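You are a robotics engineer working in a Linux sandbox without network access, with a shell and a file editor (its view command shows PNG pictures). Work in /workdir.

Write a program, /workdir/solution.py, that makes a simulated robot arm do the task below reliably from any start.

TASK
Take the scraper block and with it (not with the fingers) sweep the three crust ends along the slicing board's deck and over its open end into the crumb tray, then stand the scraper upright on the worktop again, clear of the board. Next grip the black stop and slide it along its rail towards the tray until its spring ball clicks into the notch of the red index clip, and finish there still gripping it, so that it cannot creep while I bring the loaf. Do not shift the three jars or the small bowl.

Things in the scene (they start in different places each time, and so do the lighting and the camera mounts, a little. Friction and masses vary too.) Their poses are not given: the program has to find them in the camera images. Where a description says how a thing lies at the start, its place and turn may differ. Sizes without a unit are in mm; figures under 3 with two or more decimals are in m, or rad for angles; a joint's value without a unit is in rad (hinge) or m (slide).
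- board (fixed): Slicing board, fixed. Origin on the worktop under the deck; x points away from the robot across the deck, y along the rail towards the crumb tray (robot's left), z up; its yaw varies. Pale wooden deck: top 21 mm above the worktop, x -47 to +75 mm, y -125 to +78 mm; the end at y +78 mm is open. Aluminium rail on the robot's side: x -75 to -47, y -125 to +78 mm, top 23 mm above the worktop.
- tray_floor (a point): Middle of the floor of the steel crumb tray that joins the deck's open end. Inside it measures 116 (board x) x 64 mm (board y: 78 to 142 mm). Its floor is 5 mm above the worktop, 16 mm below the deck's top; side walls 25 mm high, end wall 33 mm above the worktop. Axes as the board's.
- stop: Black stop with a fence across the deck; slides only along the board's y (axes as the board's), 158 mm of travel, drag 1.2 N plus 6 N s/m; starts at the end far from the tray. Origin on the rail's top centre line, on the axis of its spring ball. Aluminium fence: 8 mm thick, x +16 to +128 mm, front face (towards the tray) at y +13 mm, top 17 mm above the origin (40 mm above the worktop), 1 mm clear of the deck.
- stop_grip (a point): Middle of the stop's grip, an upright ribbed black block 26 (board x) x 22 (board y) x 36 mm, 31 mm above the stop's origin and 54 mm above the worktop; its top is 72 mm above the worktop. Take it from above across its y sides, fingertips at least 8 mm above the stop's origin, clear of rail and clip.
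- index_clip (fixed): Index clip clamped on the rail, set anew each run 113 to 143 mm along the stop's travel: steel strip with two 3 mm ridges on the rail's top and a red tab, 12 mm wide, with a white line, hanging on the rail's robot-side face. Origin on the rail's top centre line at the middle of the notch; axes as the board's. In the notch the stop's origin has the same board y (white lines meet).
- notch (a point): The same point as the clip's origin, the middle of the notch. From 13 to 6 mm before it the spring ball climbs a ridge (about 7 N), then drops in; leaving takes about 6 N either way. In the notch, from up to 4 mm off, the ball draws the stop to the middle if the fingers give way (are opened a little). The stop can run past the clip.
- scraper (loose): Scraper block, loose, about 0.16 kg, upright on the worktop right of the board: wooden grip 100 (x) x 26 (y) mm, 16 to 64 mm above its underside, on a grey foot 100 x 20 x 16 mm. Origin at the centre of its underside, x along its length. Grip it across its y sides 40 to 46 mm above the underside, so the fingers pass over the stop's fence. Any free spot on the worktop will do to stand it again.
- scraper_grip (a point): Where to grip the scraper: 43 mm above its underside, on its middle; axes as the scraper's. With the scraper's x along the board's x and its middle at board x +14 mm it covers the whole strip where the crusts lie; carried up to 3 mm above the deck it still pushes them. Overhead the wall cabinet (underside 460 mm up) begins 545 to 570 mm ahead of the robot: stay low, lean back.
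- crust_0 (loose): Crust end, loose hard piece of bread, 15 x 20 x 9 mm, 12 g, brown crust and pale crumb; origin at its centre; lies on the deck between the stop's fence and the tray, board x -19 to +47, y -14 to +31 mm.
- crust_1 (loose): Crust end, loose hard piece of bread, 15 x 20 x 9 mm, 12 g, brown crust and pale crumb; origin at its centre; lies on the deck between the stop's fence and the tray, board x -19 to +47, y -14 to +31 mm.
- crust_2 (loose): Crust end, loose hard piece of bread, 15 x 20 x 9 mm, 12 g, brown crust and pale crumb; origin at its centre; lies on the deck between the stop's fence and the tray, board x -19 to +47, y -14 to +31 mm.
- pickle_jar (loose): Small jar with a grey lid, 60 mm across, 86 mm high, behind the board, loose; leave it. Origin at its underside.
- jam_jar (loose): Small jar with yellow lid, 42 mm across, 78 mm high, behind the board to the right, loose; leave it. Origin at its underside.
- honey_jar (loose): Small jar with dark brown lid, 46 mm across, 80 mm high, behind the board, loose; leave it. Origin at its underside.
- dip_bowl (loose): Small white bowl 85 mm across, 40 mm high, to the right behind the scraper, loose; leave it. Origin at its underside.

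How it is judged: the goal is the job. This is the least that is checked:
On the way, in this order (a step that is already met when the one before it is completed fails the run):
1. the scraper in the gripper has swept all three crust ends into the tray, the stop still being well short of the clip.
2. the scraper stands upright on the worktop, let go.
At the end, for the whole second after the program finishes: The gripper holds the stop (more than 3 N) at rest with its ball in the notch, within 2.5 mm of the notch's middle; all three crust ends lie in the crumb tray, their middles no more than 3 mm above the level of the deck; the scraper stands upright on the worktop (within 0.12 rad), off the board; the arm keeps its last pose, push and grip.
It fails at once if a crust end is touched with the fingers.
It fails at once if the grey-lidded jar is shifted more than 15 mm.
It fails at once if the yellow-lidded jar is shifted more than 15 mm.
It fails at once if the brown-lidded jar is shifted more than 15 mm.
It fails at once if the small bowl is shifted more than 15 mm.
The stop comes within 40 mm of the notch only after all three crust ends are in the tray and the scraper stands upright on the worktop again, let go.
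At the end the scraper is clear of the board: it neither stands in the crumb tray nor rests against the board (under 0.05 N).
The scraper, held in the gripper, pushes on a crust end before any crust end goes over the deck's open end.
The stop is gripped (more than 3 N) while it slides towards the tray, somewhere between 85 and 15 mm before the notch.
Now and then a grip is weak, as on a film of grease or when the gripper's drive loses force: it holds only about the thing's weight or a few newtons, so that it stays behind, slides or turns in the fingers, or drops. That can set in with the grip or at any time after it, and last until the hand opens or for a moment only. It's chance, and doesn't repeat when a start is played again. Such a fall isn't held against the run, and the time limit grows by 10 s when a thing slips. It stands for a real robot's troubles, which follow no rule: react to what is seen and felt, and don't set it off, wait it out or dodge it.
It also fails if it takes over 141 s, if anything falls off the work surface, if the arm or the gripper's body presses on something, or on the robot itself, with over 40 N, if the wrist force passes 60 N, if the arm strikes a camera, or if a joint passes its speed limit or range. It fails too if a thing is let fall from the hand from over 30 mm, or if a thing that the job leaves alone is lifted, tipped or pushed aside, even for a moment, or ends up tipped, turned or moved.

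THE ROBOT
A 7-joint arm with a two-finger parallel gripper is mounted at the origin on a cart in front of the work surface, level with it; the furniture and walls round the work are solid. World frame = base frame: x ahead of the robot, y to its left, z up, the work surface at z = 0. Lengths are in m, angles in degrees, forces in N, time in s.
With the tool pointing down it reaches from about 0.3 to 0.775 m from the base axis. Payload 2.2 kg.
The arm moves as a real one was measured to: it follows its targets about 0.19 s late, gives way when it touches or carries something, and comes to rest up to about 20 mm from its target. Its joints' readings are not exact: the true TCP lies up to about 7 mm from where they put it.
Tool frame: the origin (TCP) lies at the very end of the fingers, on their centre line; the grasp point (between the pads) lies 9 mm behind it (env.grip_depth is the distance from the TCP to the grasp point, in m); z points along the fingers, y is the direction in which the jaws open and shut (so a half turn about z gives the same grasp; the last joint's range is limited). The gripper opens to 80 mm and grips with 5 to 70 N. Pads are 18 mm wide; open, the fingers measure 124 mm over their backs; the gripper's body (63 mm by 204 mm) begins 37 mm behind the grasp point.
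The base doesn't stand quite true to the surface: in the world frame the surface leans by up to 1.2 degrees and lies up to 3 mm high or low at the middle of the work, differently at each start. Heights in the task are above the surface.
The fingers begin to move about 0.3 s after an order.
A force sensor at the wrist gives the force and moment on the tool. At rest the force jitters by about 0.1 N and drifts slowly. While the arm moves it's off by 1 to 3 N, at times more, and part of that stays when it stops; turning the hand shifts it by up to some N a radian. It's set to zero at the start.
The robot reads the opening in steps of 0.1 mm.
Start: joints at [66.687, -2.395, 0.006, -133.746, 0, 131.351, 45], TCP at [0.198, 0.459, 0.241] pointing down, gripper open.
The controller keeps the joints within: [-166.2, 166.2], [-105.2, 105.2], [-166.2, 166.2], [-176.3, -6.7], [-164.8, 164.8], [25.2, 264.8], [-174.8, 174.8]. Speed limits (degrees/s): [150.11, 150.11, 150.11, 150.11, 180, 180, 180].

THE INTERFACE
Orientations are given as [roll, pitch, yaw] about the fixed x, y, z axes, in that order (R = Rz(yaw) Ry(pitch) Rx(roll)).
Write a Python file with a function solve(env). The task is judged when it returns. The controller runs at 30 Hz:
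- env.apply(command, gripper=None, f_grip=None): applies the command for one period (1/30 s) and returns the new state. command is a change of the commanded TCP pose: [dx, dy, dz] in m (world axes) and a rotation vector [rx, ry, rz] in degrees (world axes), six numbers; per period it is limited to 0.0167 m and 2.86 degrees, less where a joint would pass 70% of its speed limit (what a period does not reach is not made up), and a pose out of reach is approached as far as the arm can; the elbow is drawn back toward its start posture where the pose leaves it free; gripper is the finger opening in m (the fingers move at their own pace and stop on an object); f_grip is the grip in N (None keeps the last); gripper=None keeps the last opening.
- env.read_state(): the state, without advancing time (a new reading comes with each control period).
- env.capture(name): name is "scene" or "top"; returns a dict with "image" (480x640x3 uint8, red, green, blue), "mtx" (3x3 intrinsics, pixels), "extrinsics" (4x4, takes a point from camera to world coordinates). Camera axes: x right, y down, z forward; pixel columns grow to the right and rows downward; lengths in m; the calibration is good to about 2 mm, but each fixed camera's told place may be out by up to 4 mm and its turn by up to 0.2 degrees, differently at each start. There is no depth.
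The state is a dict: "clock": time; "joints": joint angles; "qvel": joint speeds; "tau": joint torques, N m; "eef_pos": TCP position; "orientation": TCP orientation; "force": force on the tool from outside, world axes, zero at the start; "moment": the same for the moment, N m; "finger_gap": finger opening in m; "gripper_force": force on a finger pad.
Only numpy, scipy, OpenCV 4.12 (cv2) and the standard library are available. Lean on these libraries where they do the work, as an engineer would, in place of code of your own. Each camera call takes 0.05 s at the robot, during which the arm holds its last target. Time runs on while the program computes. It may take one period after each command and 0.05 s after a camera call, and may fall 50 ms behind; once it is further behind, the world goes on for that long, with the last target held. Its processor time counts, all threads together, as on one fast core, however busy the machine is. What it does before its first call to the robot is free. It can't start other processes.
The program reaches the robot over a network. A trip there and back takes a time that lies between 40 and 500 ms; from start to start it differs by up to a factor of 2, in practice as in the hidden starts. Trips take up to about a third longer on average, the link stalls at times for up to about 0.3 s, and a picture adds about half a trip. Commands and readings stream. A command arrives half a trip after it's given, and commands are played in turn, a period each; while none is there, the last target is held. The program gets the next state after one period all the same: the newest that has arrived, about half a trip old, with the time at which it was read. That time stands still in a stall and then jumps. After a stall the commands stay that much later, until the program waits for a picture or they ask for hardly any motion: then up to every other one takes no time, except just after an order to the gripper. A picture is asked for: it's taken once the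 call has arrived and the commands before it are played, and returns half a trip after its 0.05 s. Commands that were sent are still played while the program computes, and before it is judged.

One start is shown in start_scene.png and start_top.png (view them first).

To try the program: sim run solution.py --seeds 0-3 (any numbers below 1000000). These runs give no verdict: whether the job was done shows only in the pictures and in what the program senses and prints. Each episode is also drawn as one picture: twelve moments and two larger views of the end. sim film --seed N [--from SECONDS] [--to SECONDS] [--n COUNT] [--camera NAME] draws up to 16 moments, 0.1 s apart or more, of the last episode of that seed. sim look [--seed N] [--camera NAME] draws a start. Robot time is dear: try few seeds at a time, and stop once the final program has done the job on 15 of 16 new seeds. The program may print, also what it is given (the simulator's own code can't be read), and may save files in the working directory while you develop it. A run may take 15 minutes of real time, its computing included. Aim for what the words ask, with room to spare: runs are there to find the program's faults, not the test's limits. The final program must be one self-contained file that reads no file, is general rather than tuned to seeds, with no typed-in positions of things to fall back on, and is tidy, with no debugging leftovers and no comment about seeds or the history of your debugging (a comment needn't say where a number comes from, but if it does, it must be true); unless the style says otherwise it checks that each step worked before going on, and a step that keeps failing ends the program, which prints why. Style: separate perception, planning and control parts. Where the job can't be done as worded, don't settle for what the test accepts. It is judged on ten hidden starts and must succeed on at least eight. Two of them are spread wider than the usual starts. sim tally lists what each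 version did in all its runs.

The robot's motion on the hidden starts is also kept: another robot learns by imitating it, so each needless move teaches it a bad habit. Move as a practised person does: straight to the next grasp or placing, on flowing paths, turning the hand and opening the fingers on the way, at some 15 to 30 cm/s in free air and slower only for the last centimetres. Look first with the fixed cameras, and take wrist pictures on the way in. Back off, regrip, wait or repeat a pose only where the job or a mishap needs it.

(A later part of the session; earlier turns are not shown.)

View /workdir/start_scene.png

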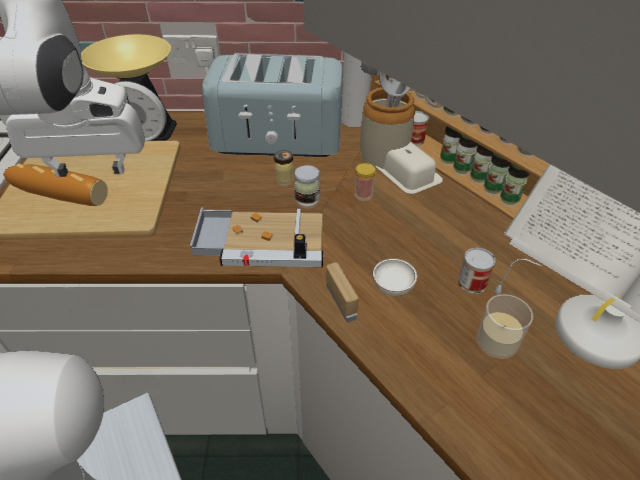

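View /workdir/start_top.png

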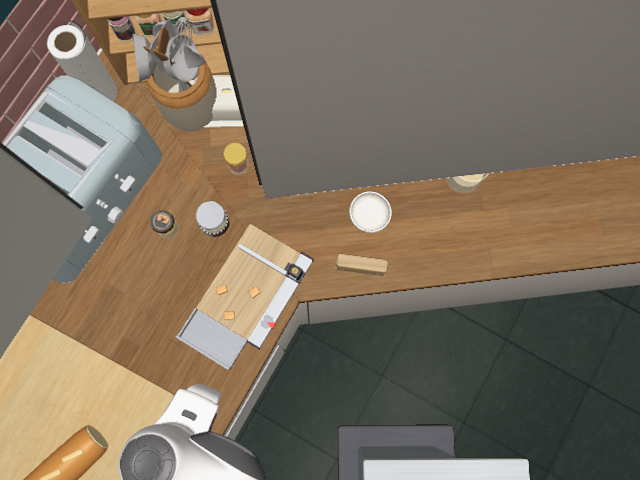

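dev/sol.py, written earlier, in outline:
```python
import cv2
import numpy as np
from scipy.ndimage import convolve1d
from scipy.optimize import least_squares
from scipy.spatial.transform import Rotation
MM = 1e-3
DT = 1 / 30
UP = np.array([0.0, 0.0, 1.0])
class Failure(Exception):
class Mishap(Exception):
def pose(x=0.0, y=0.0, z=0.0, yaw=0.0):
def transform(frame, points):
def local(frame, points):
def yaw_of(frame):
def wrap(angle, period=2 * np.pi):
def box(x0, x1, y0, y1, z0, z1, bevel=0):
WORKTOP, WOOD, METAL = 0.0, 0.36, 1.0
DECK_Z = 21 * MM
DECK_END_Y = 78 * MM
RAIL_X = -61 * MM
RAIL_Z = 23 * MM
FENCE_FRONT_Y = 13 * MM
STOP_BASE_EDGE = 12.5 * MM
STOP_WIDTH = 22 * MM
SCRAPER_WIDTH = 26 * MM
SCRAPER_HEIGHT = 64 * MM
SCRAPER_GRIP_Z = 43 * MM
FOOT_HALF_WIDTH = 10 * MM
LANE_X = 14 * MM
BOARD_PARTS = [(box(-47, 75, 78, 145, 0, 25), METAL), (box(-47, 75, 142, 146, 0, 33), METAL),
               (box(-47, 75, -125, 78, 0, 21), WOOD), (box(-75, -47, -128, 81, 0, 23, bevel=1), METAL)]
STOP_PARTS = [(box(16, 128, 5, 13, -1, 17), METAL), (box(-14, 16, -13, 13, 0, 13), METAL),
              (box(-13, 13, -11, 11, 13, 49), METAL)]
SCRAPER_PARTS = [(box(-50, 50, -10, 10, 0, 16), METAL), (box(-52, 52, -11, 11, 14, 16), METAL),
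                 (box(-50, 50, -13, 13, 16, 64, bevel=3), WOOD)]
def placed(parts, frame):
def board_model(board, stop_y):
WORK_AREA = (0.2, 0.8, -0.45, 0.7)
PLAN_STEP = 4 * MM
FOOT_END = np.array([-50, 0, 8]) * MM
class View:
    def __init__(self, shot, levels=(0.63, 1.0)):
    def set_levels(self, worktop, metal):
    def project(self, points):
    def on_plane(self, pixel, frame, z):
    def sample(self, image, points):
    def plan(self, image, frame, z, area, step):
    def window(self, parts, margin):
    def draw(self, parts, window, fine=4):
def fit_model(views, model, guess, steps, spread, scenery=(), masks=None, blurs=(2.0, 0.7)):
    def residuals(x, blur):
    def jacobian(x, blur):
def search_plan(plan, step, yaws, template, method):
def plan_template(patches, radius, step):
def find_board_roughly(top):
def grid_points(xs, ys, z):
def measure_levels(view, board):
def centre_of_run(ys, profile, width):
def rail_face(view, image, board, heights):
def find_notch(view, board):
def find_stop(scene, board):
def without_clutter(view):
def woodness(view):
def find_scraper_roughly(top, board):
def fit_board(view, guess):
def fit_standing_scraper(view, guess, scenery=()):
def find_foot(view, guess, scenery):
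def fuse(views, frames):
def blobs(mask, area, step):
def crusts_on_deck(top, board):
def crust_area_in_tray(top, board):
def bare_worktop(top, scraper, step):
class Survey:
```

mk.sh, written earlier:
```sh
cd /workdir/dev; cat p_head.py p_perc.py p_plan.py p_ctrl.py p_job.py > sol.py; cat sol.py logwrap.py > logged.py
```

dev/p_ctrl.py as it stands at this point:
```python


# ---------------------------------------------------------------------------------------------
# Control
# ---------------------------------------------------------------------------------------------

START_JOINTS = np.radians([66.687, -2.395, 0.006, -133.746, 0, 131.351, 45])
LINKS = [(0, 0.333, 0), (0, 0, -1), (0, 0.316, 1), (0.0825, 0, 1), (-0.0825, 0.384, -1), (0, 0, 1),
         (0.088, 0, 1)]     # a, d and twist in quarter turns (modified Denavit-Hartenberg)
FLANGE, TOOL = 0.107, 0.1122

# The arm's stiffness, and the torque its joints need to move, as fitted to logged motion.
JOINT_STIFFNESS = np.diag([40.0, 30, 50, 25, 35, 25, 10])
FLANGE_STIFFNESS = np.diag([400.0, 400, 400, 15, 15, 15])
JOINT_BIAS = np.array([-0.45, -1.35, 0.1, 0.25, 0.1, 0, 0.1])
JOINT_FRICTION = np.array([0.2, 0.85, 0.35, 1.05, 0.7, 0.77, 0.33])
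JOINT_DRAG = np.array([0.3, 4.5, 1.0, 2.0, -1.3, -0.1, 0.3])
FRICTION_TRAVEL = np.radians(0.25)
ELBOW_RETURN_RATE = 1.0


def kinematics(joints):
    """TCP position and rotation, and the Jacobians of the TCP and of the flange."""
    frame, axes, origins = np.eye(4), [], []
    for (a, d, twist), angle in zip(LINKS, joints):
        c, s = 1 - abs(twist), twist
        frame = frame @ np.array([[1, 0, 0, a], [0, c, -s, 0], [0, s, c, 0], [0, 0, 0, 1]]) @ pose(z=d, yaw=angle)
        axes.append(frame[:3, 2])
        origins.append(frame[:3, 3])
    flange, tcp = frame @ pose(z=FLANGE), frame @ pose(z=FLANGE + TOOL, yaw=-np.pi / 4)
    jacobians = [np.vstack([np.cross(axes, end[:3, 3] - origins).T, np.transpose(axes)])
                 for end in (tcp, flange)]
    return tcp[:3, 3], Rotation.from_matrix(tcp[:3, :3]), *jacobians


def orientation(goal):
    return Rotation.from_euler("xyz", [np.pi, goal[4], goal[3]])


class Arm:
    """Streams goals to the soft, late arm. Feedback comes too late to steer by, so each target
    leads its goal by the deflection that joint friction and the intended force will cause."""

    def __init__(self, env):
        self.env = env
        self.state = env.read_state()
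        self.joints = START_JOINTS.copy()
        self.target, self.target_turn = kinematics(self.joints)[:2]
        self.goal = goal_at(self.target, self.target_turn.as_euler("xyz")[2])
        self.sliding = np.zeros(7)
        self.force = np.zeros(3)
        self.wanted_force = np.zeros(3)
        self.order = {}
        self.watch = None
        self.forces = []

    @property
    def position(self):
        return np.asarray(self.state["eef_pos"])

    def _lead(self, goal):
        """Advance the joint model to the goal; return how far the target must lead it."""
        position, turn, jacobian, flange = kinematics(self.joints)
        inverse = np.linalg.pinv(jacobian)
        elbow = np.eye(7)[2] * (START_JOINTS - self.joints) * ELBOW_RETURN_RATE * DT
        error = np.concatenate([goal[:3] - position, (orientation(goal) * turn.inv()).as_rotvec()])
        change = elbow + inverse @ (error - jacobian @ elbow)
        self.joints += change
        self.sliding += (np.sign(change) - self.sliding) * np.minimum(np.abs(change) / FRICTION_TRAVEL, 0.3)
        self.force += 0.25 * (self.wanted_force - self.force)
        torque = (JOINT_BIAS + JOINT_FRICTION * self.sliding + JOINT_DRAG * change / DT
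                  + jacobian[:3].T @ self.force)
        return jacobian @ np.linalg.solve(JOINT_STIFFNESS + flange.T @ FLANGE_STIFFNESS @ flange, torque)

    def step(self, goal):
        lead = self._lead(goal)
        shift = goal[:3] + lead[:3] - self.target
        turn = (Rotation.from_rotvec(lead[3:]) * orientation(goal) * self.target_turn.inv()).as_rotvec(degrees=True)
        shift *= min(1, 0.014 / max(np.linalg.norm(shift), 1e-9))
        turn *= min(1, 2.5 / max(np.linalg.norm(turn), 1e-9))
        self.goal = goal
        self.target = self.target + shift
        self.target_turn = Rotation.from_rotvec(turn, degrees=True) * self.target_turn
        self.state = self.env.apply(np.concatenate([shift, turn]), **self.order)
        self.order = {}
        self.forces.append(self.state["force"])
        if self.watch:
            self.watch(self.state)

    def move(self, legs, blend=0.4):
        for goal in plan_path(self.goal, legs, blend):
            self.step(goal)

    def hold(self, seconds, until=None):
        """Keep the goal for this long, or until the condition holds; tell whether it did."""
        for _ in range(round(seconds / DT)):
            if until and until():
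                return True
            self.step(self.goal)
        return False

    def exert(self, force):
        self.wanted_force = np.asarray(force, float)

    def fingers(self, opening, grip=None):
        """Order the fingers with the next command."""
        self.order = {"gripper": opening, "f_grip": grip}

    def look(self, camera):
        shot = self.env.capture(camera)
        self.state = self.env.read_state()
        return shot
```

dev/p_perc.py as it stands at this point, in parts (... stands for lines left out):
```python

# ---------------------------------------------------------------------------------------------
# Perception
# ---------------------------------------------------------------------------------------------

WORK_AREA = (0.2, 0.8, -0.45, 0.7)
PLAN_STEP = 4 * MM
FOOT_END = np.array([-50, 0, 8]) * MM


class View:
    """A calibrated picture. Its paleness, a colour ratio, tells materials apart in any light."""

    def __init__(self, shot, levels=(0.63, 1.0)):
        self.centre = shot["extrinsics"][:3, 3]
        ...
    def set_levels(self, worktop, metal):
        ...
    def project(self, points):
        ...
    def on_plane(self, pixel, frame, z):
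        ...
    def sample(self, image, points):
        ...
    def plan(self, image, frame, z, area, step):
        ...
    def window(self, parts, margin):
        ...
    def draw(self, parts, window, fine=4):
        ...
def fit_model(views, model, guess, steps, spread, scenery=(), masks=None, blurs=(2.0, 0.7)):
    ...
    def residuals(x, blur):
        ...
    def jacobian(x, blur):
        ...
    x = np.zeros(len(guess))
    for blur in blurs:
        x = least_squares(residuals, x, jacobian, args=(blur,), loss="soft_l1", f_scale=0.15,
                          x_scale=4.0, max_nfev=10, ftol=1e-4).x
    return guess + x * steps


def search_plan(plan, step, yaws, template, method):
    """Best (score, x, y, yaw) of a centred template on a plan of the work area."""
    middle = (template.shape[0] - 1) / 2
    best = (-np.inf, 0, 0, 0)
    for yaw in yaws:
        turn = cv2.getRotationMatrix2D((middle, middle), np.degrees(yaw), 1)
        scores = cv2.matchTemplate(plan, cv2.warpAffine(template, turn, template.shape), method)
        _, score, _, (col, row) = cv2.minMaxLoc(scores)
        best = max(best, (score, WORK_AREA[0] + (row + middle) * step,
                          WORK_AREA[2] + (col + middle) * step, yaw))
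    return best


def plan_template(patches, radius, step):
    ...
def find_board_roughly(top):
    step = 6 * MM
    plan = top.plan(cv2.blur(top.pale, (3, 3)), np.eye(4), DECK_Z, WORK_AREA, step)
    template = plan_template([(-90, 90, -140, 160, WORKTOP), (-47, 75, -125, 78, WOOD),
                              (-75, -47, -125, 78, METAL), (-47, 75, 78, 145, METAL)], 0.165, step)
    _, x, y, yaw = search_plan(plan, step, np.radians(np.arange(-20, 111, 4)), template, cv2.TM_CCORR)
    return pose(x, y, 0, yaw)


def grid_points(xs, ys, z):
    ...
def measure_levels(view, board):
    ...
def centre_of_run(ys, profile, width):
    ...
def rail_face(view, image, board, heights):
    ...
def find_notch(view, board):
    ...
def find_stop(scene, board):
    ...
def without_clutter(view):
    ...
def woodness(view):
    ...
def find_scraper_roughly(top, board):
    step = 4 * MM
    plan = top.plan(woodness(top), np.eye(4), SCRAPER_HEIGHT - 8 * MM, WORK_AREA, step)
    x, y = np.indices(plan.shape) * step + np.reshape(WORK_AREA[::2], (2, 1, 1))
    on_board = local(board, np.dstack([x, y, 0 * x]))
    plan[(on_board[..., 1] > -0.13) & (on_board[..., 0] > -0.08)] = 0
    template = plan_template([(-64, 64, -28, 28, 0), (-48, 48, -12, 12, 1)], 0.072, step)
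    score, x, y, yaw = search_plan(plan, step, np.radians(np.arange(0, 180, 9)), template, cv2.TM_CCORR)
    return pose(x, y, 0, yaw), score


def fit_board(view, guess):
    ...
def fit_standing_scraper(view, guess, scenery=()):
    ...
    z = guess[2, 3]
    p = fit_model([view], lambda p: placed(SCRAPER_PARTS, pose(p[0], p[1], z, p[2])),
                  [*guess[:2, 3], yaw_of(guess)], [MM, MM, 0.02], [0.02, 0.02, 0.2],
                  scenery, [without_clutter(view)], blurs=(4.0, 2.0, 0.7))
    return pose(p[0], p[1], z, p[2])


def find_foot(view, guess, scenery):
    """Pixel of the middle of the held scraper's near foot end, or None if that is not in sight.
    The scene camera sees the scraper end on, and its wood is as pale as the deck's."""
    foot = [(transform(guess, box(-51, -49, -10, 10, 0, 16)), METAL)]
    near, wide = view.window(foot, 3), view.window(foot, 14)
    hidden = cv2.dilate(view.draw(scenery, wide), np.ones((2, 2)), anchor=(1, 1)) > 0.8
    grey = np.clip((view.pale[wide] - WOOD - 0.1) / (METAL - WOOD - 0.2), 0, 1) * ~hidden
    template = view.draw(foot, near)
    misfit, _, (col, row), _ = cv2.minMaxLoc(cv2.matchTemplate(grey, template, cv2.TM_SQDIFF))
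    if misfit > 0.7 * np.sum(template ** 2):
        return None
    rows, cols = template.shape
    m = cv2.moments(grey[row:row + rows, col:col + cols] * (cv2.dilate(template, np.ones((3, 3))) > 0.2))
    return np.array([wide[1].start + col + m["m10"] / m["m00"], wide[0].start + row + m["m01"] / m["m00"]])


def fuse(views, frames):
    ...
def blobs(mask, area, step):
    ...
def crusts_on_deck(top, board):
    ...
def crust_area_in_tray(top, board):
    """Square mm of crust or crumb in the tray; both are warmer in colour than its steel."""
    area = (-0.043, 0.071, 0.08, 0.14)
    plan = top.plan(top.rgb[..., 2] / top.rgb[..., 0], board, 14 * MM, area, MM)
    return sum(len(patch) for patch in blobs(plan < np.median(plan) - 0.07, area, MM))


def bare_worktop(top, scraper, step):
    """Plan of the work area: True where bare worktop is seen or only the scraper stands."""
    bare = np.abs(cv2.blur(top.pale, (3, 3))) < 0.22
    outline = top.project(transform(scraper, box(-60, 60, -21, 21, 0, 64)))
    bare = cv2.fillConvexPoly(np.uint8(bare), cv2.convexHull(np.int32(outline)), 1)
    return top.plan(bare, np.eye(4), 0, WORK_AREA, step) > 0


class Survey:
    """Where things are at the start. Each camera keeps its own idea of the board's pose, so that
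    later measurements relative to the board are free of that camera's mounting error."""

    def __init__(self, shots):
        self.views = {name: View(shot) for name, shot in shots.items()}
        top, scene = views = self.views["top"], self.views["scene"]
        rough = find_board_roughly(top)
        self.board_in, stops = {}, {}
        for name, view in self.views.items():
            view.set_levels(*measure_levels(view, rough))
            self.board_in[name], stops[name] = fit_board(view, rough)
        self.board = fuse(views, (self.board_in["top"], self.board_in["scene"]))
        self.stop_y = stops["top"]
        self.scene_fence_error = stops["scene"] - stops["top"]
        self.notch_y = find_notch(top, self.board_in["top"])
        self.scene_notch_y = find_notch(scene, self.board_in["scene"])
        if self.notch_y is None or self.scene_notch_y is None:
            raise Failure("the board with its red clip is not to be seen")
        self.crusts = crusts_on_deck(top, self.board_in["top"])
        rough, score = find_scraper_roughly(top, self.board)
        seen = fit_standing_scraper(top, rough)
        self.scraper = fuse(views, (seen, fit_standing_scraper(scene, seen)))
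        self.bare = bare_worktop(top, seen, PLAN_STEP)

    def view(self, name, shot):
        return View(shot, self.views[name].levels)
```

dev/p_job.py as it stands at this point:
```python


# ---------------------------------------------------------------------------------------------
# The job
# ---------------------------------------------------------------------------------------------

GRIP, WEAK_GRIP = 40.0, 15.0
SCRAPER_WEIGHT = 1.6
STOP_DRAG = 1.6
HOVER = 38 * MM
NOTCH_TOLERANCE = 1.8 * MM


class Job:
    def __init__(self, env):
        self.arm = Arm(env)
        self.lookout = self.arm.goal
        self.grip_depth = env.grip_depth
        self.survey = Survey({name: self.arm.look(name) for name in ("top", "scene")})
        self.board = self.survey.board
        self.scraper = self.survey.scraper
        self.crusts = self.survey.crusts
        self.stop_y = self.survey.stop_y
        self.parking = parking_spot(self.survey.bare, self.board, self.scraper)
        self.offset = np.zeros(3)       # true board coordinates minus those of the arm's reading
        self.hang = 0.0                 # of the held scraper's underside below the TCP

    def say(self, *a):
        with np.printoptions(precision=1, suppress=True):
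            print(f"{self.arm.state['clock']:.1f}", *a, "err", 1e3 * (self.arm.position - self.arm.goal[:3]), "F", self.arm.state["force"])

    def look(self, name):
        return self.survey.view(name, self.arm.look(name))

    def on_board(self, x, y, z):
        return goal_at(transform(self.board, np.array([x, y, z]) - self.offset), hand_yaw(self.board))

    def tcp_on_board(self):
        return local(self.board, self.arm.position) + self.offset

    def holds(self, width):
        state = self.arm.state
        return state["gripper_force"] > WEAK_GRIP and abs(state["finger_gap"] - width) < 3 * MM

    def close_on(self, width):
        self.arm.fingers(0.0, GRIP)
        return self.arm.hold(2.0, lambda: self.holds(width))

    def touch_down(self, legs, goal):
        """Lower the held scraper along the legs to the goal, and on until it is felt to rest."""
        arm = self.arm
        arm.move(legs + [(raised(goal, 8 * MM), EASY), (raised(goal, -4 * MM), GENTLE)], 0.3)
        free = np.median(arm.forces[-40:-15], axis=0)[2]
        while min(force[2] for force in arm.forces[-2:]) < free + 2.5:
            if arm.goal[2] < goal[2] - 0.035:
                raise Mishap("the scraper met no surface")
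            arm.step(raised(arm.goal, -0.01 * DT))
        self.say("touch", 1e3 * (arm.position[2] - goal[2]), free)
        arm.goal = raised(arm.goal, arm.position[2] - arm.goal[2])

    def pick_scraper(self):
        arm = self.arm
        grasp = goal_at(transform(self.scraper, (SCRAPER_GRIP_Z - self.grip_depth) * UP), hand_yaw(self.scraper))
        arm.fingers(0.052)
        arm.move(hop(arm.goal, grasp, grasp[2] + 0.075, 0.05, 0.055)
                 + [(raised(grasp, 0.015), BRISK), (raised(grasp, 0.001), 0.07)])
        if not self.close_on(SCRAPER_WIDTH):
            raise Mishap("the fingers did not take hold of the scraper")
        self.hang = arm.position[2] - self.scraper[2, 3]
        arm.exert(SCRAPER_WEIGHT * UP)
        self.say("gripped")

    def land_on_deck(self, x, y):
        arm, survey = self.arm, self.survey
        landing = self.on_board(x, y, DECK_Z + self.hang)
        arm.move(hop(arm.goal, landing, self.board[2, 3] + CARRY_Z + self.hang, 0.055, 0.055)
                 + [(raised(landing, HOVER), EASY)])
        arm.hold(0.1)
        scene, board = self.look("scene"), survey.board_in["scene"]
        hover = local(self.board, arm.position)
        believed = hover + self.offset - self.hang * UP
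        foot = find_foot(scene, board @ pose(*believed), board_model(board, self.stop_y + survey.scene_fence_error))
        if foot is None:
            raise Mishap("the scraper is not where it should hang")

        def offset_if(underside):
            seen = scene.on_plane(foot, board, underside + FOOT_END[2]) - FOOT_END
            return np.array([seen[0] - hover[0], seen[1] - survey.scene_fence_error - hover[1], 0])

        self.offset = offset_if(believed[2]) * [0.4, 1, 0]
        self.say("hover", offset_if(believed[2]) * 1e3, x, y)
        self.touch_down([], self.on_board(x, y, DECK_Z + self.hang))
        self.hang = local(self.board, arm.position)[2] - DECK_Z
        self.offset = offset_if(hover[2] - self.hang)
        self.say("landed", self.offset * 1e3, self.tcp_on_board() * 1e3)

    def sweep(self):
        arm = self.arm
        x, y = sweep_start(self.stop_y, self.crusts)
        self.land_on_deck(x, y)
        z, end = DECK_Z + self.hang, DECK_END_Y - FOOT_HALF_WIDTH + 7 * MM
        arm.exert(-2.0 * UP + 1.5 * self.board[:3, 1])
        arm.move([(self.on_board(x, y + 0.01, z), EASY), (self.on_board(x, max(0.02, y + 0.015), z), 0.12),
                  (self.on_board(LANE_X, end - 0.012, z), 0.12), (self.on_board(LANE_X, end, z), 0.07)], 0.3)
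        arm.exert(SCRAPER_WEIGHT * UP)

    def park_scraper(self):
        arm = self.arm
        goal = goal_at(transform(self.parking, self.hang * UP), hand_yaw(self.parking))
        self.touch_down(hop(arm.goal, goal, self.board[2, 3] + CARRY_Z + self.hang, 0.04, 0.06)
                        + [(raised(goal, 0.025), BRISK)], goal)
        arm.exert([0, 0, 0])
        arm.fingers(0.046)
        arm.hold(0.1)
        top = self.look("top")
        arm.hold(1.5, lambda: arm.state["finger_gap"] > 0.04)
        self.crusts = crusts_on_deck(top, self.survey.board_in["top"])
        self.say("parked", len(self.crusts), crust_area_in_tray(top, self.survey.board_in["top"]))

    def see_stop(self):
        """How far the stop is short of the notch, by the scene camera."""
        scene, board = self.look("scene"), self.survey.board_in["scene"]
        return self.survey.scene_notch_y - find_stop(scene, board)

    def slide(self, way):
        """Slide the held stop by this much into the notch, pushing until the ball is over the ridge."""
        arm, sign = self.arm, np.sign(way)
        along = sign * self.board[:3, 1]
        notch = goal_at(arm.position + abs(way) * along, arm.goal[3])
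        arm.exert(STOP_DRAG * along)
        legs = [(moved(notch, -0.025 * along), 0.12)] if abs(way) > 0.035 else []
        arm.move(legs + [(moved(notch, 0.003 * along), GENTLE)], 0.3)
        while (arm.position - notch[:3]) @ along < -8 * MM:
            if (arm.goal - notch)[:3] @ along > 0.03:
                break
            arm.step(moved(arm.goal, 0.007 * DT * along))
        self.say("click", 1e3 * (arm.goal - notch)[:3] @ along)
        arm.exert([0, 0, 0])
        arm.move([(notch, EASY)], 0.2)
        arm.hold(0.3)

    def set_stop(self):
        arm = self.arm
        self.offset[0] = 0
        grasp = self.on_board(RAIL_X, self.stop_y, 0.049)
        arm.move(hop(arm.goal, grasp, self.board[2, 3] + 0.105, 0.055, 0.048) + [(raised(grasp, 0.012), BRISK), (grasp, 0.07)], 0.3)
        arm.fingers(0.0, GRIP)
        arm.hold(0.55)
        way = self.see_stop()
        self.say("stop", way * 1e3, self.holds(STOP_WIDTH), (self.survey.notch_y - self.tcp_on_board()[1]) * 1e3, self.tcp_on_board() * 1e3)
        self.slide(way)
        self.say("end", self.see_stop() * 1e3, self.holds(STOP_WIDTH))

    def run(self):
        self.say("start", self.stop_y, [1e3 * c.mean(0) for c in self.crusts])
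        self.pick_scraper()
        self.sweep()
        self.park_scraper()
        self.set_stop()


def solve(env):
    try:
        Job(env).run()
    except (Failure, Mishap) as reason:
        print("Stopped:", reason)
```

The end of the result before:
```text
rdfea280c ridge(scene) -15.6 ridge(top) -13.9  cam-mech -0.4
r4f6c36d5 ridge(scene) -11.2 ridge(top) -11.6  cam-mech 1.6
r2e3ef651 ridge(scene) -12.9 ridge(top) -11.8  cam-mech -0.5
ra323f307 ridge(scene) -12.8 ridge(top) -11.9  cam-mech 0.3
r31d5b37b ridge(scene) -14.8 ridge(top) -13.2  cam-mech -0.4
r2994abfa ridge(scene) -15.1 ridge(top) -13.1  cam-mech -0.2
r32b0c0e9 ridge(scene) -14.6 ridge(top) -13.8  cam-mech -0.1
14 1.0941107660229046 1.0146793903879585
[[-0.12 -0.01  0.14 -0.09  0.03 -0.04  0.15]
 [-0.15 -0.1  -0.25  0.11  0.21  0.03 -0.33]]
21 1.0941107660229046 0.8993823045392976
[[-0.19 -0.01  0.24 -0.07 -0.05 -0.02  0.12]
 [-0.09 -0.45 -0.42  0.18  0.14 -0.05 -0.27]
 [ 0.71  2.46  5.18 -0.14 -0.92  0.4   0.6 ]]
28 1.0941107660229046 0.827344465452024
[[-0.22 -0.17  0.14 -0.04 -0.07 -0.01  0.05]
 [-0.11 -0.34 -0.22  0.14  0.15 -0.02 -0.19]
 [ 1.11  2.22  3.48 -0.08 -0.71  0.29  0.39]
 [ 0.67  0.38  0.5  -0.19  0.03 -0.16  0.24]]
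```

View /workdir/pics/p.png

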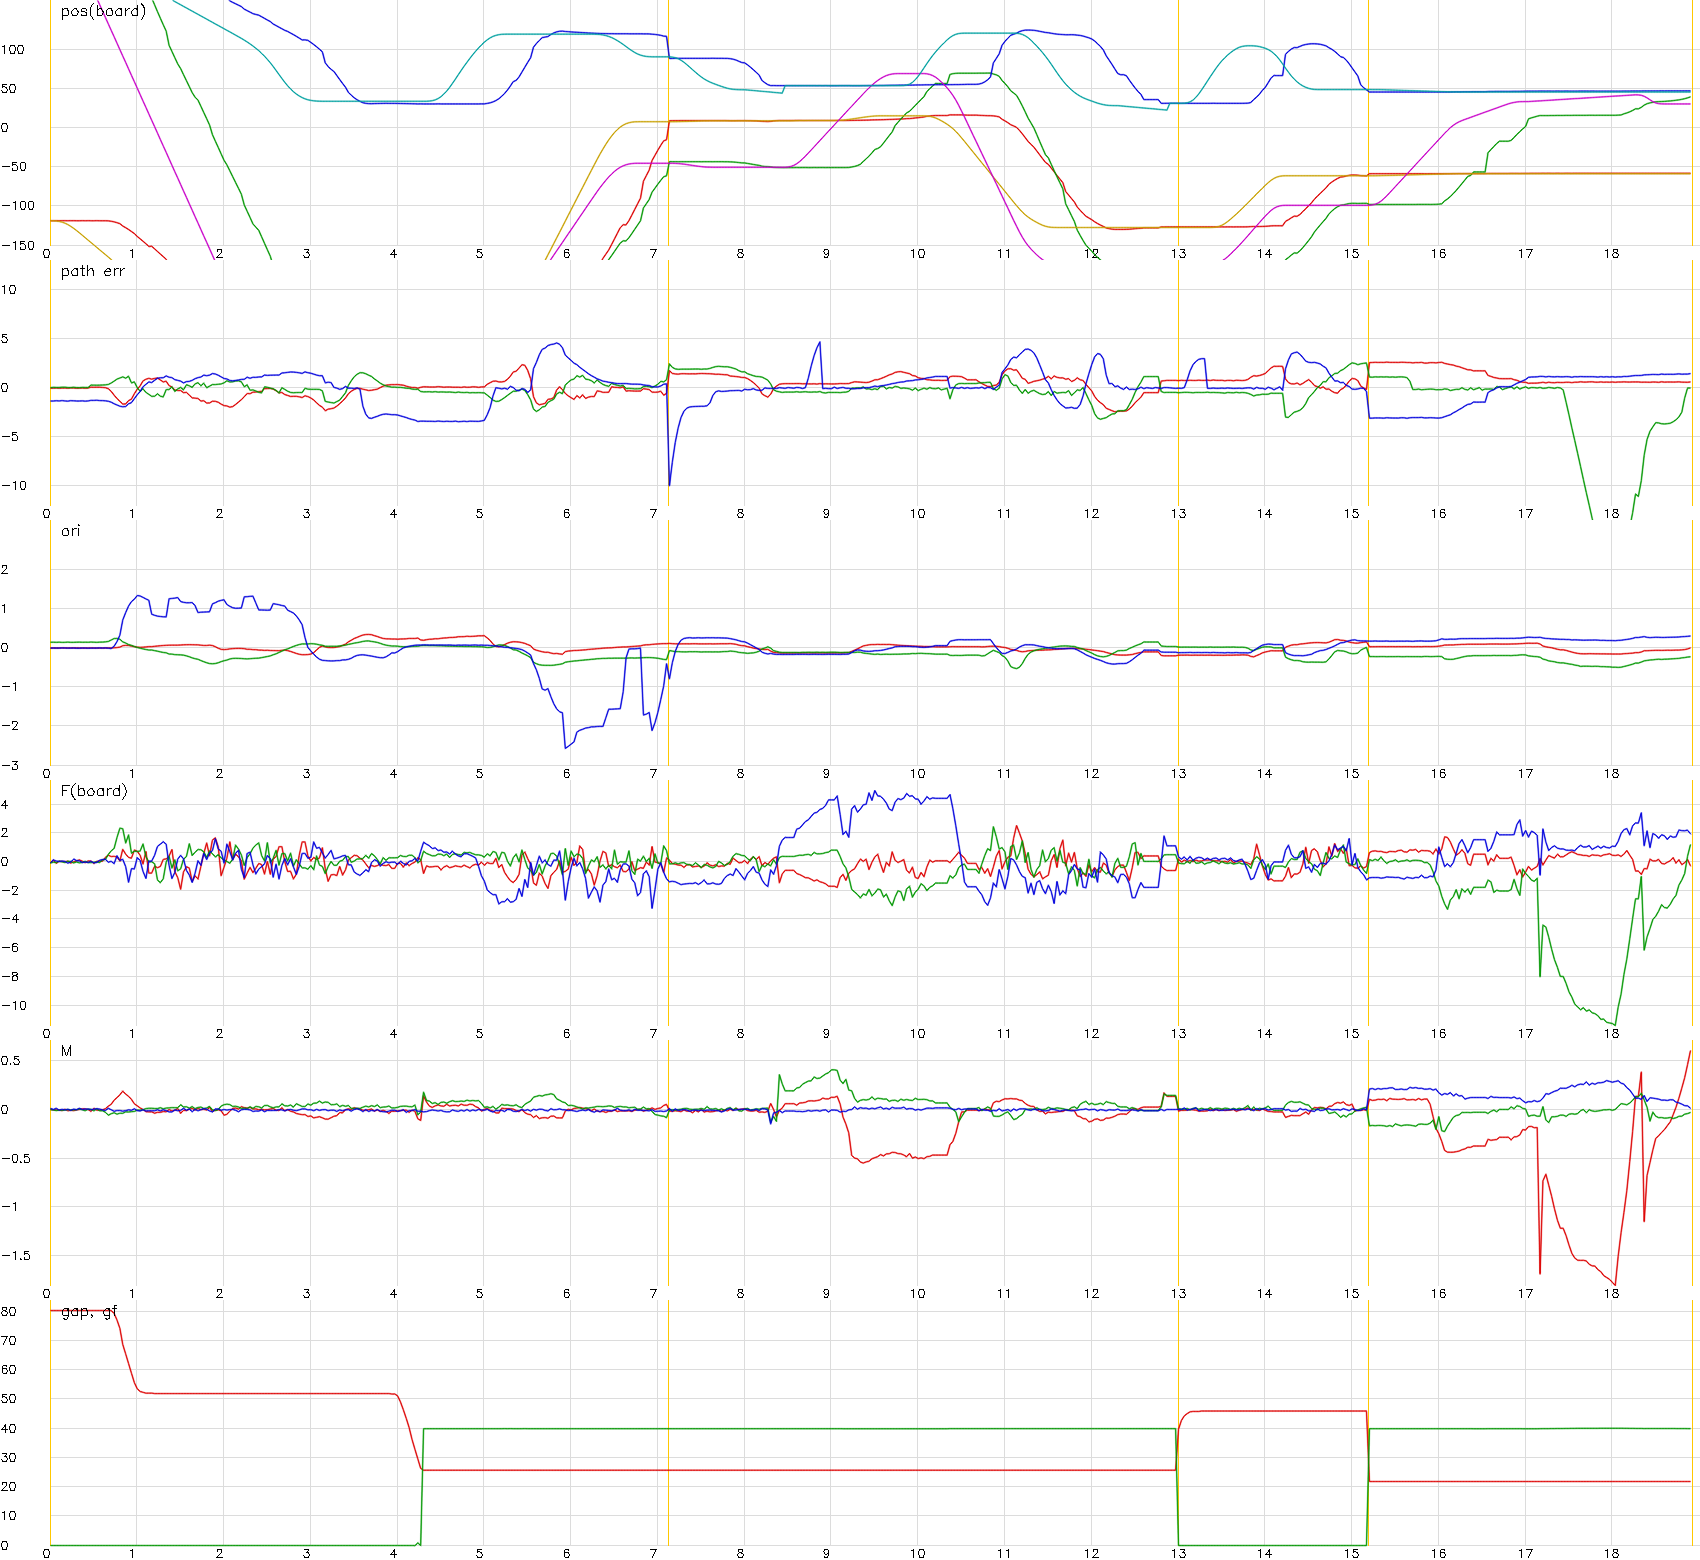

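```bash
cd /workdir/dev; python3 - <<'E'
import re
s=open('p_ctrl.py').read()
s=re.sub(r"JOINT_BIAS = .*","JOINT_BIAS = np.array([-0.55, -1.45, 0.15, 0.2, 0.05, 0, 0.12])",s)
s=re.sub(r"JOINT_FRICTION = .*","JOINT_FRICTION = np.array([0.2, 0.6, 0.25, 1.15, 0.75, 0.75, 0.3])",s)
s=re.sub(r"JOINT_DRAG = .*","JOINT_DRAG = np.array([0.6, 5.7, 2.0, 2.0, -1.5, 0.1, 0.4])",s)
s=s.replace('''    def move(self, legs, blend=0.4):
        for goal in plan_path(self.goal, legs, blend):
            self.step(goal)
''','''    def move(self, legs, blend=0.4, then_grip=None):
        """Follow the legs. A grip is ordered early, so that the fingers start to close on arrival."""
        path = plan_path(self.goal, legs, blend)
        for index, goal in enumerate(path):
            if then_grip and index == max(len(path) - round(FINGER_DELAY / DT), 0):
                self.fingers(0.0, then_grip)
            self.step(goal)
''')
s=s.replace("ELBOW_RETURN_RATE = 1.0\n","ELBOW_RETURN_RATE = 1.0\nFINGER_DELAY = 0.3\n")
open('p_ctrl.py','w').write(s)

s=open('p_perc.py').read()
s=s.replace("def find_foot(view, guess, scenery):","def find_foot(view, guess, scenery, reach=14):").replace("view.window(foot, 14)","view.window(foot, reach)")
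s=s.replace("template, cv2.TM_CCORR)","template)").replace("def search_plan(plan, step, yaws, template, method):","def search_plan(plan, step, yaws, template):").replace("template.shape), method)","template.shape), cv2.TM_CCORR)")
s=s.replace("score, x, y, yaw = search_plan","_, x, y, yaw = search_plan").replace("return pose(x, y, 0, yaw), score","return pose(x, y, 0, yaw)")
s=s.replace('''def find_foot(''','''def scraper_match(view, frame, scenery):
    """The share of what the scraper would add to the scenery that is really seen; 1 at best."""
    parts = placed(SCRAPER_PARTS, frame)
    window = view.window(parts, 5)
    empty, full = view.draw(scenery, window), view.draw(scenery + parts, window)
    around = cv2.dilate(np.uint8(np.abs(full - empty) > 0.1), np.ones((5, 5))) & without_clutter(view)[window]
    before, after = (np.abs(cv2.blur(drawn - view.pale[window], (2, 2)))[around > 0].sum() for drawn in (empty, full))
    return (before - after) / np.abs(full - empty).sum()


def find_foot(''')
a=s.index("class Survey")
s=s[:a]+'''class Survey:
    """Finds things. Each camera keeps its own idea of the board's pose, so that what it later
    measures relative to the board is free of its mounting error."""

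    def __init__(self, shots):
        top, scene = View(shots["top"]), View(shots["scene"])
        rough = find_board_roughly(top)
        for view in (top, scene):
            view.set_levels(*measure_levels(view, rough))
        self.levels = {"top": top.levels, "scene": scene.levels}
        self.top_board, self.stop_y = fit_board(top, rough)
        self.scene_board, scene_stop_y = fit_board(scene, rough)
        self.board = fuse((top, scene), (self.top_board, self.scene_board))
        self.notch_y = find_notch(top, self.top_board)
        self.scene_notch_y = find_notch(scene, self.scene_board)
        scene_base_y = find_stop(scene, self.scene_board)
        if None in (self.notch_y, self.scene_notch_y, scene_base_y):
            raise Failure("the board with its stop and red clip is not to be seen")
        self.fence_error = scene_stop_y - self.stop_y
        self.base_error = scene_base_y - self.stop_y
        self.crusts = crusts_on_deck(top, self.top_board)
        self.scraper = self.scraper_on_worktop(top, scene)
        if self.scraper is None or not self.crusts:
            raise Failure("the scraper or the crust ends are not to be seen")
        self.bare = bare_worktop(top, self.scraper)

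    def view(self, name, shot):
        return View(shot, self.levels[name])

    @property
    def scenery(self):
        return board_model(self.scene_board, self.stop_y + self.fence_error)

    def scraper_on_worktop(self, top, scene):
        """The pose of the scraper if it stands upright anywhere on the worktop, else None."""
        from_top = fit_standing_scraper(top, find_scraper_roughly(top, self.board))
        from_scene = fit_standing_scraper(scene, from_top, self.scenery)
        if scraper_match(scene, from_scene, self.scenery) < MIN_MATCH:
            return None
        return fuse((top, scene), (from_top, from_scene))

    def scraper_near(self, scene, guess):
        """The pose of the scraper if it stands upright on the worktop near the guess, else None."""
        to_scene = self.scene_board @ np.linalg.inv(self.board)
        seen = fit_standing_scraper(scene, to_scene @ guess, self.scenery)
        if scraper_match(scene, seen, self.scenery) < MIN_MATCH:
            return None
        return np.linalg.inv(to_scene) @ seen

    def scraper_over_deck(self, scene, guess, reach=14):
        """A function that gives the scraper's board position from the height of its underside, or
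        None if its foot is not within `reach` pixels of the board position guessed."""
        foot = find_foot(scene, self.scene_board @ pose(*guess), self.scenery, reach)
        if foot is None:
            return None
        shift = FOOT_END + [0, self.fence_error, 0]
        return lambda height: scene.on_plane(foot, self.scene_board, height + FOOT_END[2]) - shift

    def update_stop(self, scene):
        """Note where the stop is now; return how far it is short of the notch."""
        y = find_stop(scene, self.scene_board)
        if y is None:
            raise Failure("the stop is not to be seen")
        self.stop_y = y - self.base_error
        close_up = abs(self.scene_notch_y - y) < 0.025
        return self.scene_notch_y - y if close_up else self.notch_y - self.stop_y
'''
s=s.replace("def bare_worktop(top, scraper, step):","def bare_worktop(top, scraper):").replace("np.eye(4), 0, WORK_AREA, step) > 0","np.eye(4), 0, WORK_AREA, PLAN_STEP) > 0")
s=s.replace("PLAN_STEP = 4 * MM\n","PLAN_STEP = 4 * MM\nMIN_MATCH = 0.4\n")
open('p_perc.py','w').write(s)
E
cat > p_job.py <<'E'


# ---------------------------------------------------------------------------------------------
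# The job
# ---------------------------------------------------------------------------------------------

ATTEMPTS = 6
GRIP, WEAK_GRIP, HARDEST_GRIP = 40.0, 30.0, 70.0
SCRAPER_WEIGHT, DECK_PRESS, SWEEP_DRAG, STOP_DRAG = 1.6, 1.5, 1.5, 1.6
SCRAPER_OPENING, STOP_OPENING = 52 * MM, 46 * MM
HOVER = 38 * MM
SWEEP_END_Y = DECK_END_Y - FOOT_HALF_WIDTH + 4 * MM
STOP_TCP_Z = 49 * MM
RUN_UP, CLICK_SPEED, CLICK_LEAD = 50 * MM, 0.125, 6 * MM
NOTCH_TOLERANCE, NOTCH_REACH = 1.8 * MM, 4.5 * MM
READING_DELAY = 0.8


class Job:
    def __init__(self, env):
        self.arm = Arm(env)
        self.lookout = self.arm.goal
        self.survey = Survey({name: self.arm.look(name) for name in ("top", "scene")})
        self.board = self.survey.board
        self.crusts = self.survey.crusts
        self.scraper = self.survey.scraper      # where it last stood, by the arm's readings
        self.parking = parking_spot(self.survey.bare, self.board, self.scraper)
        self.offset = np.zeros(3)               # true board position less that of the arm's reading
        self.grasp_height = SCRAPER_GRIP_Z - env.grip_depth
        self.hang = self.grasp_height           # of the held scraper's underside below the TCP
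        self.held = self.weak = self.lifting = self.parked = False

    def say(self, *a):  #DEV
        with np.printoptions(precision=1, suppress=True):  #DEV
            print(f"{self.arm.state['clock']:.1f}", *[round(x, 1) if isinstance(x, float) else x for x in a], "err", 1e3 * (self.arm.position - self.arm.goal[:3]), "F", self.arm.state["force"])  #DEV

    def run(self):
        trouble = None
        for _ in range(ATTEMPTS):
            try:
                if trouble:
                    trouble = None
                    self.recover()
                if self.crusts or not self.parked:
                    self.pick_scraper()
                    if self.crusts:
                        self.sweep()
                    self.park_scraper()
                if not self.crusts:
                    return self.seat_stop(self.take_stop())
                print("A crust end is still on the deck; sweeping again.")
            except Mishap as mishap:
                trouble = mishap
                print(f"Mishap: {mishap}.")
        raise Failure(trouble or "a crust end keeps staying on the deck")

    def look(self, name):
        return self.survey.view(name, self.arm.look(name))

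    def on_board(self, x, y, z):
        return goal_at(transform(self.board, np.array([x, y, z]) - self.offset), hand_yaw(self.board))

    def holds(self, width):
        state = self.arm.state
        return state["gripper_force"] > WEAK_GRIP and abs(state["finger_gap"] - width) < 3 * MM

    def release(self, opening):
        arm = self.arm
        arm.watch, self.held = None, False
        arm.exert([0, 0, 0])
        arm.fingers(opening)

    def await_opening(self, opening):
        if not self.arm.hold(2.0, lambda: self.arm.state["finger_gap"] > opening - 4 * MM):
            raise Failure("the fingers do not open")

    # The scraper

    def watch_scraper(self, state):
        if state["finger_gap"] < SCRAPER_WIDTH - 5 * MM:
            raise Mishap("the scraper slipped out of the fingers")
        if state["gripper_force"] < WEAK_GRIP and not self.weak:
            self.weak = True
            self.arm.fingers(0.0, HARDEST_GRIP)
        if self.weak and self.lifting and self.is_over_scraper_spot():
            raise Mishap("the grip is too weak to lift the scraper")

    def is_over_scraper_spot(self):
        return np.linalg.norm(self.arm.goal[:2] - self.scraper[:2, 3]) < 12 * MM

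    def note_scraper_spot(self):
        goal = self.arm.goal
        self.scraper = pose(goal[0], goal[1], goal[2] - self.hang, goal[3])

    def pick_scraper(self):
        arm = self.arm
        grasp = goal_at(transform(self.scraper, self.grasp_height * UP), hand_yaw(self.scraper))
        legs = [(grasp, 0.07)]
        if not self.is_over_scraper_spot():
            arm.fingers(SCRAPER_OPENING)
            height = max(grasp[2] + 0.075, self.board[2, 3] + 0.105)
            legs = hop(arm.goal, grasp, height, 0.055, 0.055) + [(raised(grasp, 0.015), BRISK)] + legs
        arm.move(legs, then_grip=GRIP)
        self.parked = False
        if not arm.hold(1.8, lambda: self.holds(SCRAPER_WIDTH)):
            self.held = abs(arm.state["finger_gap"] - SCRAPER_WIDTH) < 3 * MM
            raise Mishap("the fingers did not take a firm hold of the scraper")
        self.hang = arm.position[2] - self.scraper[2, 3]
        self.held, self.weak, self.lifting = True, False, False
        arm.watch = self.watch_scraper
        self.say("gripped")  #DEV

    def carry_legs(self, end, rise):
        self.lifting = True
        self.arm.exert(SCRAPER_WEIGHT * UP)
        return hop(self.arm.goal, end, self.board[2, 3] + CARRY_Z + self.hang, rise, 0.058)

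    def touch_down(self, legs, goal):
        """Lower the held scraper along the legs to the goal, and on until it is felt to rest."""
        arm = self.arm
        arm.move(legs + [(raised(goal, 8 * MM), EASY), (raised(goal, -7 * MM), GENTLE)], 0.3)
        self.lifting = False
        free = np.median(arm.forces[-30:], axis=0)[2]
        while min(force[2] for force in arm.forces[-2:]) < min(free, 0) + 2.5:
            if arm.goal[2] < goal[2] - 0.04:
                raise Mishap("the scraper met no surface")
            arm.step(raised(arm.goal, -0.012 * DT))
        self.say("touch", 1e3 * (arm.position[2] - goal[2]), free)  #DEV
        arm.goal = raised(arm.goal, arm.position[2] - arm.goal[2])

    def land_on_deck(self, x, y):
        """Bring the scraper down at this board position, which has only a few mm to spare.
        A picture from just above tells where it hangs across the line of sight; the touch then
        gives its height in that picture, and so its place along the line of sight."""
        arm = self.arm
        landing = self.on_board(x, y, DECK_Z + self.hang)
        arm.move(self.carry_legs(landing, 0.055) + [(raised(landing, HOVER), EASY)])
        self.lifting = False
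        arm.hold(0.1)
        scene = self.look("scene")
        hover = local(self.board, arm.position)
        position_at = self.survey.scraper_over_deck(scene, hover + self.offset - self.hang * UP)
        if position_at is None:
            raise Mishap("the scraper does not hang straight in the fingers")
        sag = np.interp(0, *np.transpose([((hover - position_at(hover[2] - self.hang - d))[0] * -1, d) for d in (-0.03, 0.03)]))
        hang = self.hang + sag - np.clip(0.3 * sag, -2 * MM, 2 * MM)
        self.offset = (position_at(hover[2] - hang) - hover) * [1, 1, 0]
        self.say("hover", self.offset * 1e3, sag * 1e3, x * 1e3, y * 1e3)  #DEV
        self.touch_down([], self.on_board(x, y, DECK_Z + hang))
        hang = local(self.board, arm.position)[2] - DECK_Z
        self.offset = (position_at(hover[2] - hang) - hover) * [1, 1, 0]
        self.say("landed", self.offset * 1e3, (local(self.board, arm.position) + self.offset) * 1e3)  #DEV
        slid = hang - self.hang > 11 * MM or abs(self.offset[0]) > 13 * MM
        if slid or self.weak:
            print("The scraper has slipped in the fingers; gripping it anew.")
            self.regrip_on_deck(self.hang if slid else hang)
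        else:
            self.hang = hang

    def regrip_on_deck(self, hang):
        """Let the scraper settle on the deck, grip it at this height and see where it is then."""
        arm = self.arm
        self.release(SCRAPER_WIDTH + 10 * MM)
        self.await_opening(SCRAPER_WIDTH + 10 * MM)
        spot = local(self.board, arm.goal[:3])
        self.scraper = self.board @ pose(spot[0], spot[1], DECK_Z + hang - self.grasp_height)
        self.pick_scraper()
        self.hang = local(self.board, arm.position)[2] - DECK_Z
        scene = self.look("scene")
        here = local(self.board, arm.position)
        position_at = self.survey.scraper_over_deck(scene, here + self.offset * [0, 1, 0] - self.hang * UP)
        self.offset[0] = np.clip(position_at(DECK_Z)[0] - here[0] if position_at else 0, -0.015, 0.015)

    def sweep(self):
        arm = self.arm
        x, y = sweep_start(self.survey.stop_y, self.crusts)
        self.land_on_deck(x, y)
        z = DECK_Z + self.hang
        arm.exert(-DECK_PRESS * UP + SWEEP_DRAG * self.board[:3, 1])
        arm.move([(self.on_board(x, y + 0.008, z), EASY), (self.on_board(x, max(0.02, y + 0.01), z), 0.12),
                  (self.on_board(LANE_X, SWEEP_END_Y - 0.01, z), 0.12),
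                  (self.on_board(LANE_X, SWEEP_END_Y, z), 0.07)], 0.3)
        self.crusts = []
        self.note_scraper_spot()

    def park_scraper(self):
        """Stand the scraper on the free spot, and check the deck and tray while the fingers open."""
        arm = self.arm
        goal = goal_at(transform(self.parking, self.hang * UP), hand_yaw(self.parking))
        self.touch_down(self.carry_legs(goal, 0.04) + [(raised(goal, 0.025), BRISK)], goal)
        self.note_scraper_spot()
        self.release(STOP_OPENING)
        arm.hold(0.1)
        self.check_crusts(self.look("top"))
        self.await_opening(STOP_OPENING)
        self.parked = True

    def check_crusts(self, top):
        self.crusts = crusts_on_deck(top, self.survey.top_board)
        self.say("crusts", len(self.crusts), crust_area_in_tray(top, self.survey.top_board))  #DEV
        if not self.crusts and crust_area_in_tray(top, self.survey.top_board) < MIN_TRAY_AREA:
            raise Failure("the crust ends are neither on the deck nor in the tray")

    def recover(self):
        """Get the scraper standing at a known place, let go."""
        arm = self.arm
        arm.watch, self.lifting = None, False
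        arm.hold(READING_DELAY, lambda: arm.state["finger_gap"] < SCRAPER_WIDTH - 5 * MM)
        if self.held and arm.state["finger_gap"] > SCRAPER_WIDTH - 5 * MM:
            if not self.is_over_scraper_spot():
                arm.watch, self.weak = self.watch_scraper, False
                return self.park_scraper()
            arm.move([(goal_at(transform(self.scraper, self.hang * UP), arm.goal[3]), EASY)], 0.3)
            self.release(STOP_OPENING)
            return self.await_opening(STOP_OPENING)
        self.release(SCRAPER_OPENING)
        self.parked = False
        clear = self.board[2, 3] + 0.12
        arm.move([(raised(arm.goal, max(clear - arm.goal[2], 0)), BRISK)])
        self.scraper = self.refind_scraper()

    def refind_scraper(self):
        survey = self.survey
        scene = self.look("scene")
        last = local(self.board, self.scraper[:3, 3]) + self.offset
        found = (self.scraper_on_deck(scene, last * [1, 1, 0] + DECK_Z * UP, 10) if last[2] > DECK_Z / 2
                 else survey.scraper_near(scene, self.scraper))
        if found is None:
            self.arm.move([(self.lookout, FAST)])
            top, scene = self.look("top"), self.look("scene")
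            self.crusts = crusts_on_deck(top, survey.top_board)
            survey.update_stop(scene)
            found = survey.scraper_on_worktop(top, scene)
            if found is None:
                found = self.scraper_on_deck(scene, np.array([LANE_X, -0.02, DECK_Z]), 55)
        if found is None:
            raise Failure("the scraper is not standing upright on the worktop or the deck")
        return found

    def scraper_on_deck(self, scene, guess, reach):
        position_at = self.survey.scraper_over_deck(scene, guess, reach)
        return position_at and self.board @ pose(*(position_at(DECK_Z) - self.offset * [0, 1, 0]))

    # The stop

    def take_stop(self):
        """Grip the stop; return how far it is from the notch."""
        arm, survey = self.arm, self.survey
        self.offset[0] = 0
        grasp = self.on_board(RAIL_X, survey.stop_y, STOP_TCP_Z)
        arm.move(hop(arm.goal, grasp, self.board[2, 3] + 0.105, 0.055, 0.048)
                 + [(raised(grasp, 0.012), BRISK), (grasp, 0.07)], 0.3, then_grip=GRIP)
        arm.hold(0.35)
        scene = self.look("scene")
        way = survey.update_stop(scene)
        self.say("stop", way * 1e3, self.holds(STOP_WIDTH), scraper_match(scene, fit_standing_scraper(scene, survey.scene_board @ np.linalg.inv(self.board) @ self.scraper, survey.scenery), survey.scenery) * 100)  #DEV
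        if survey.scraper_near(scene, self.scraper) is None:
            raise Mishap("the scraper is not standing where it was put")
        if not arm.hold(0.5, lambda: abs(arm.state["finger_gap"] - STOP_WIDTH) < 3 * MM):
            raise Mishap("the fingers missed the stop")
        return way

    def regrip_stop(self):
        """Give way a little, which also lets the ball draw the stop to the middle, and grip again."""
        arm = self.arm
        self.release(STOP_WIDTH + 10 * MM)
        self.await_opening(STOP_WIDTH + 10 * MM)
        arm.fingers(0.0, GRIP)
        arm.hold(1.5, lambda: self.holds(STOP_WIDTH))

    def click_in(self, way, lead):
        """Slide the stop this far, into the notch. Pushed slowly, the soft arm stores enough force
        at the first ridge to jump the second; so momentum takes the ball over, with little push."""
        arm, along = self.arm, self.board[:3, 1]
        notch = goal_at(arm.position + way * along, arm.goal[3])
        if way < RUN_UP:
            arm.exert(-STOP_DRAG * along)
            arm.move([(moved(notch, -RUN_UP * along), EASY)])
            arm.hold(0.3)
        arm.exert(STOP_DRAG * along)
        arm.move([(moved(notch, lead * along), CLICK_SPEED)], 0.2)
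        arm.hold(0.25)
        arm.exert([0, 0, 0])
        arm.move([(moved(notch, -CLICK_LEAD * along), EASY)], 0.2)
        arm.hold(0.1)
        arm.move([(notch, EASY)], 0.2)
        arm.hold(0.15)

    def seat_stop(self, way):
        lead, eased = CLICK_LEAD, False
        for _ in range(ATTEMPTS + 2):
            if not self.holds(STOP_WIDTH):
                print("The grip on the stop is weak; gripping it anew.")
                self.regrip_stop()
            elif abs(way) < (NOTCH_REACH if eased else NOTCH_TOLERANCE):
                return
            elif abs(way) < NOTCH_REACH:
                self.regrip_stop()
                eased = True
            else:
                if abs(way) < RUN_UP / 2:
                    print("The ball missed the notch; sliding the stop in again.")
                    lead += np.sign(way) * 2 * MM
                self.click_in(way, lead)
                eased = False
            way = self.survey.update_stop(self.look("scene"))
            self.say("way", way * 1e3)  #DEV
        raise Failure("the stop does not seat in the notch")


def solve(env):
    try:
        Job(env).run()
    except Failure as reason:
        print(f"Stopped: {reason}.")
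    else:
        print("Done: crust ends in the tray, scraper standing, stop held in the notch.")
E
sed -i 's/^MIN_MATCH = 0.4/MIN_MATCH = 0.4\nMIN_TRAY_AREA = 300/' p_perc.py; sh mk.sh
cat > t7.py <<'E'
from sol import *; import pickle,sys,glob
np.set_printoptions(precision=1,suppress=True)
for f in sorted(glob.glob("../data/*")):
    if f.endswith("npz"): d=np.load(f); S=[dict(name=c,image=d[c+"_image"],mtx=d[c+"_mtx"],extrinsics=d[c+"_ext"]) for c in("top","scene")]
    else: S=pickle.load(open(f,'rb'))['shots']
    sv=Survey({s['name']:s for s in S[:2]}); v=sv.view('scene',S[1]); T=fit_standing_scraper(v,sv.scraper,sv.scenery)
    o=[scraper_match(v,T,sv.scenery)]
    if len(S)>4:
        v=sv.view('scene',S[-1]); P=parking_spot(sv.bare,sv.board,sv.scraper)
        o+=[scraper_match(v,fit_standing_scraper(v,g,sv.scenery),sv.scenery) for g in (P,sv.scraper)]
    print(f,np.array(o)*100,len(sv.crusts))
E
python3 t7.py
```

```text
Traceback (most recent call last):
  File "/workdir/dev/t7.py", line 6, in <module>
    sv=Survey({s['name']:s for s in S[:2]}); v=sv.view('scene',S[1]); T=fit_standing_scraper(v,sv.scraper,sv.scenery)
  File "/workdir/dev/sol.py", line 396, in __init__
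    raise Failure("the scraper or the crust ends are not to be seen")
sol.Failure: the scraper or the crust ends are not to be seen
```

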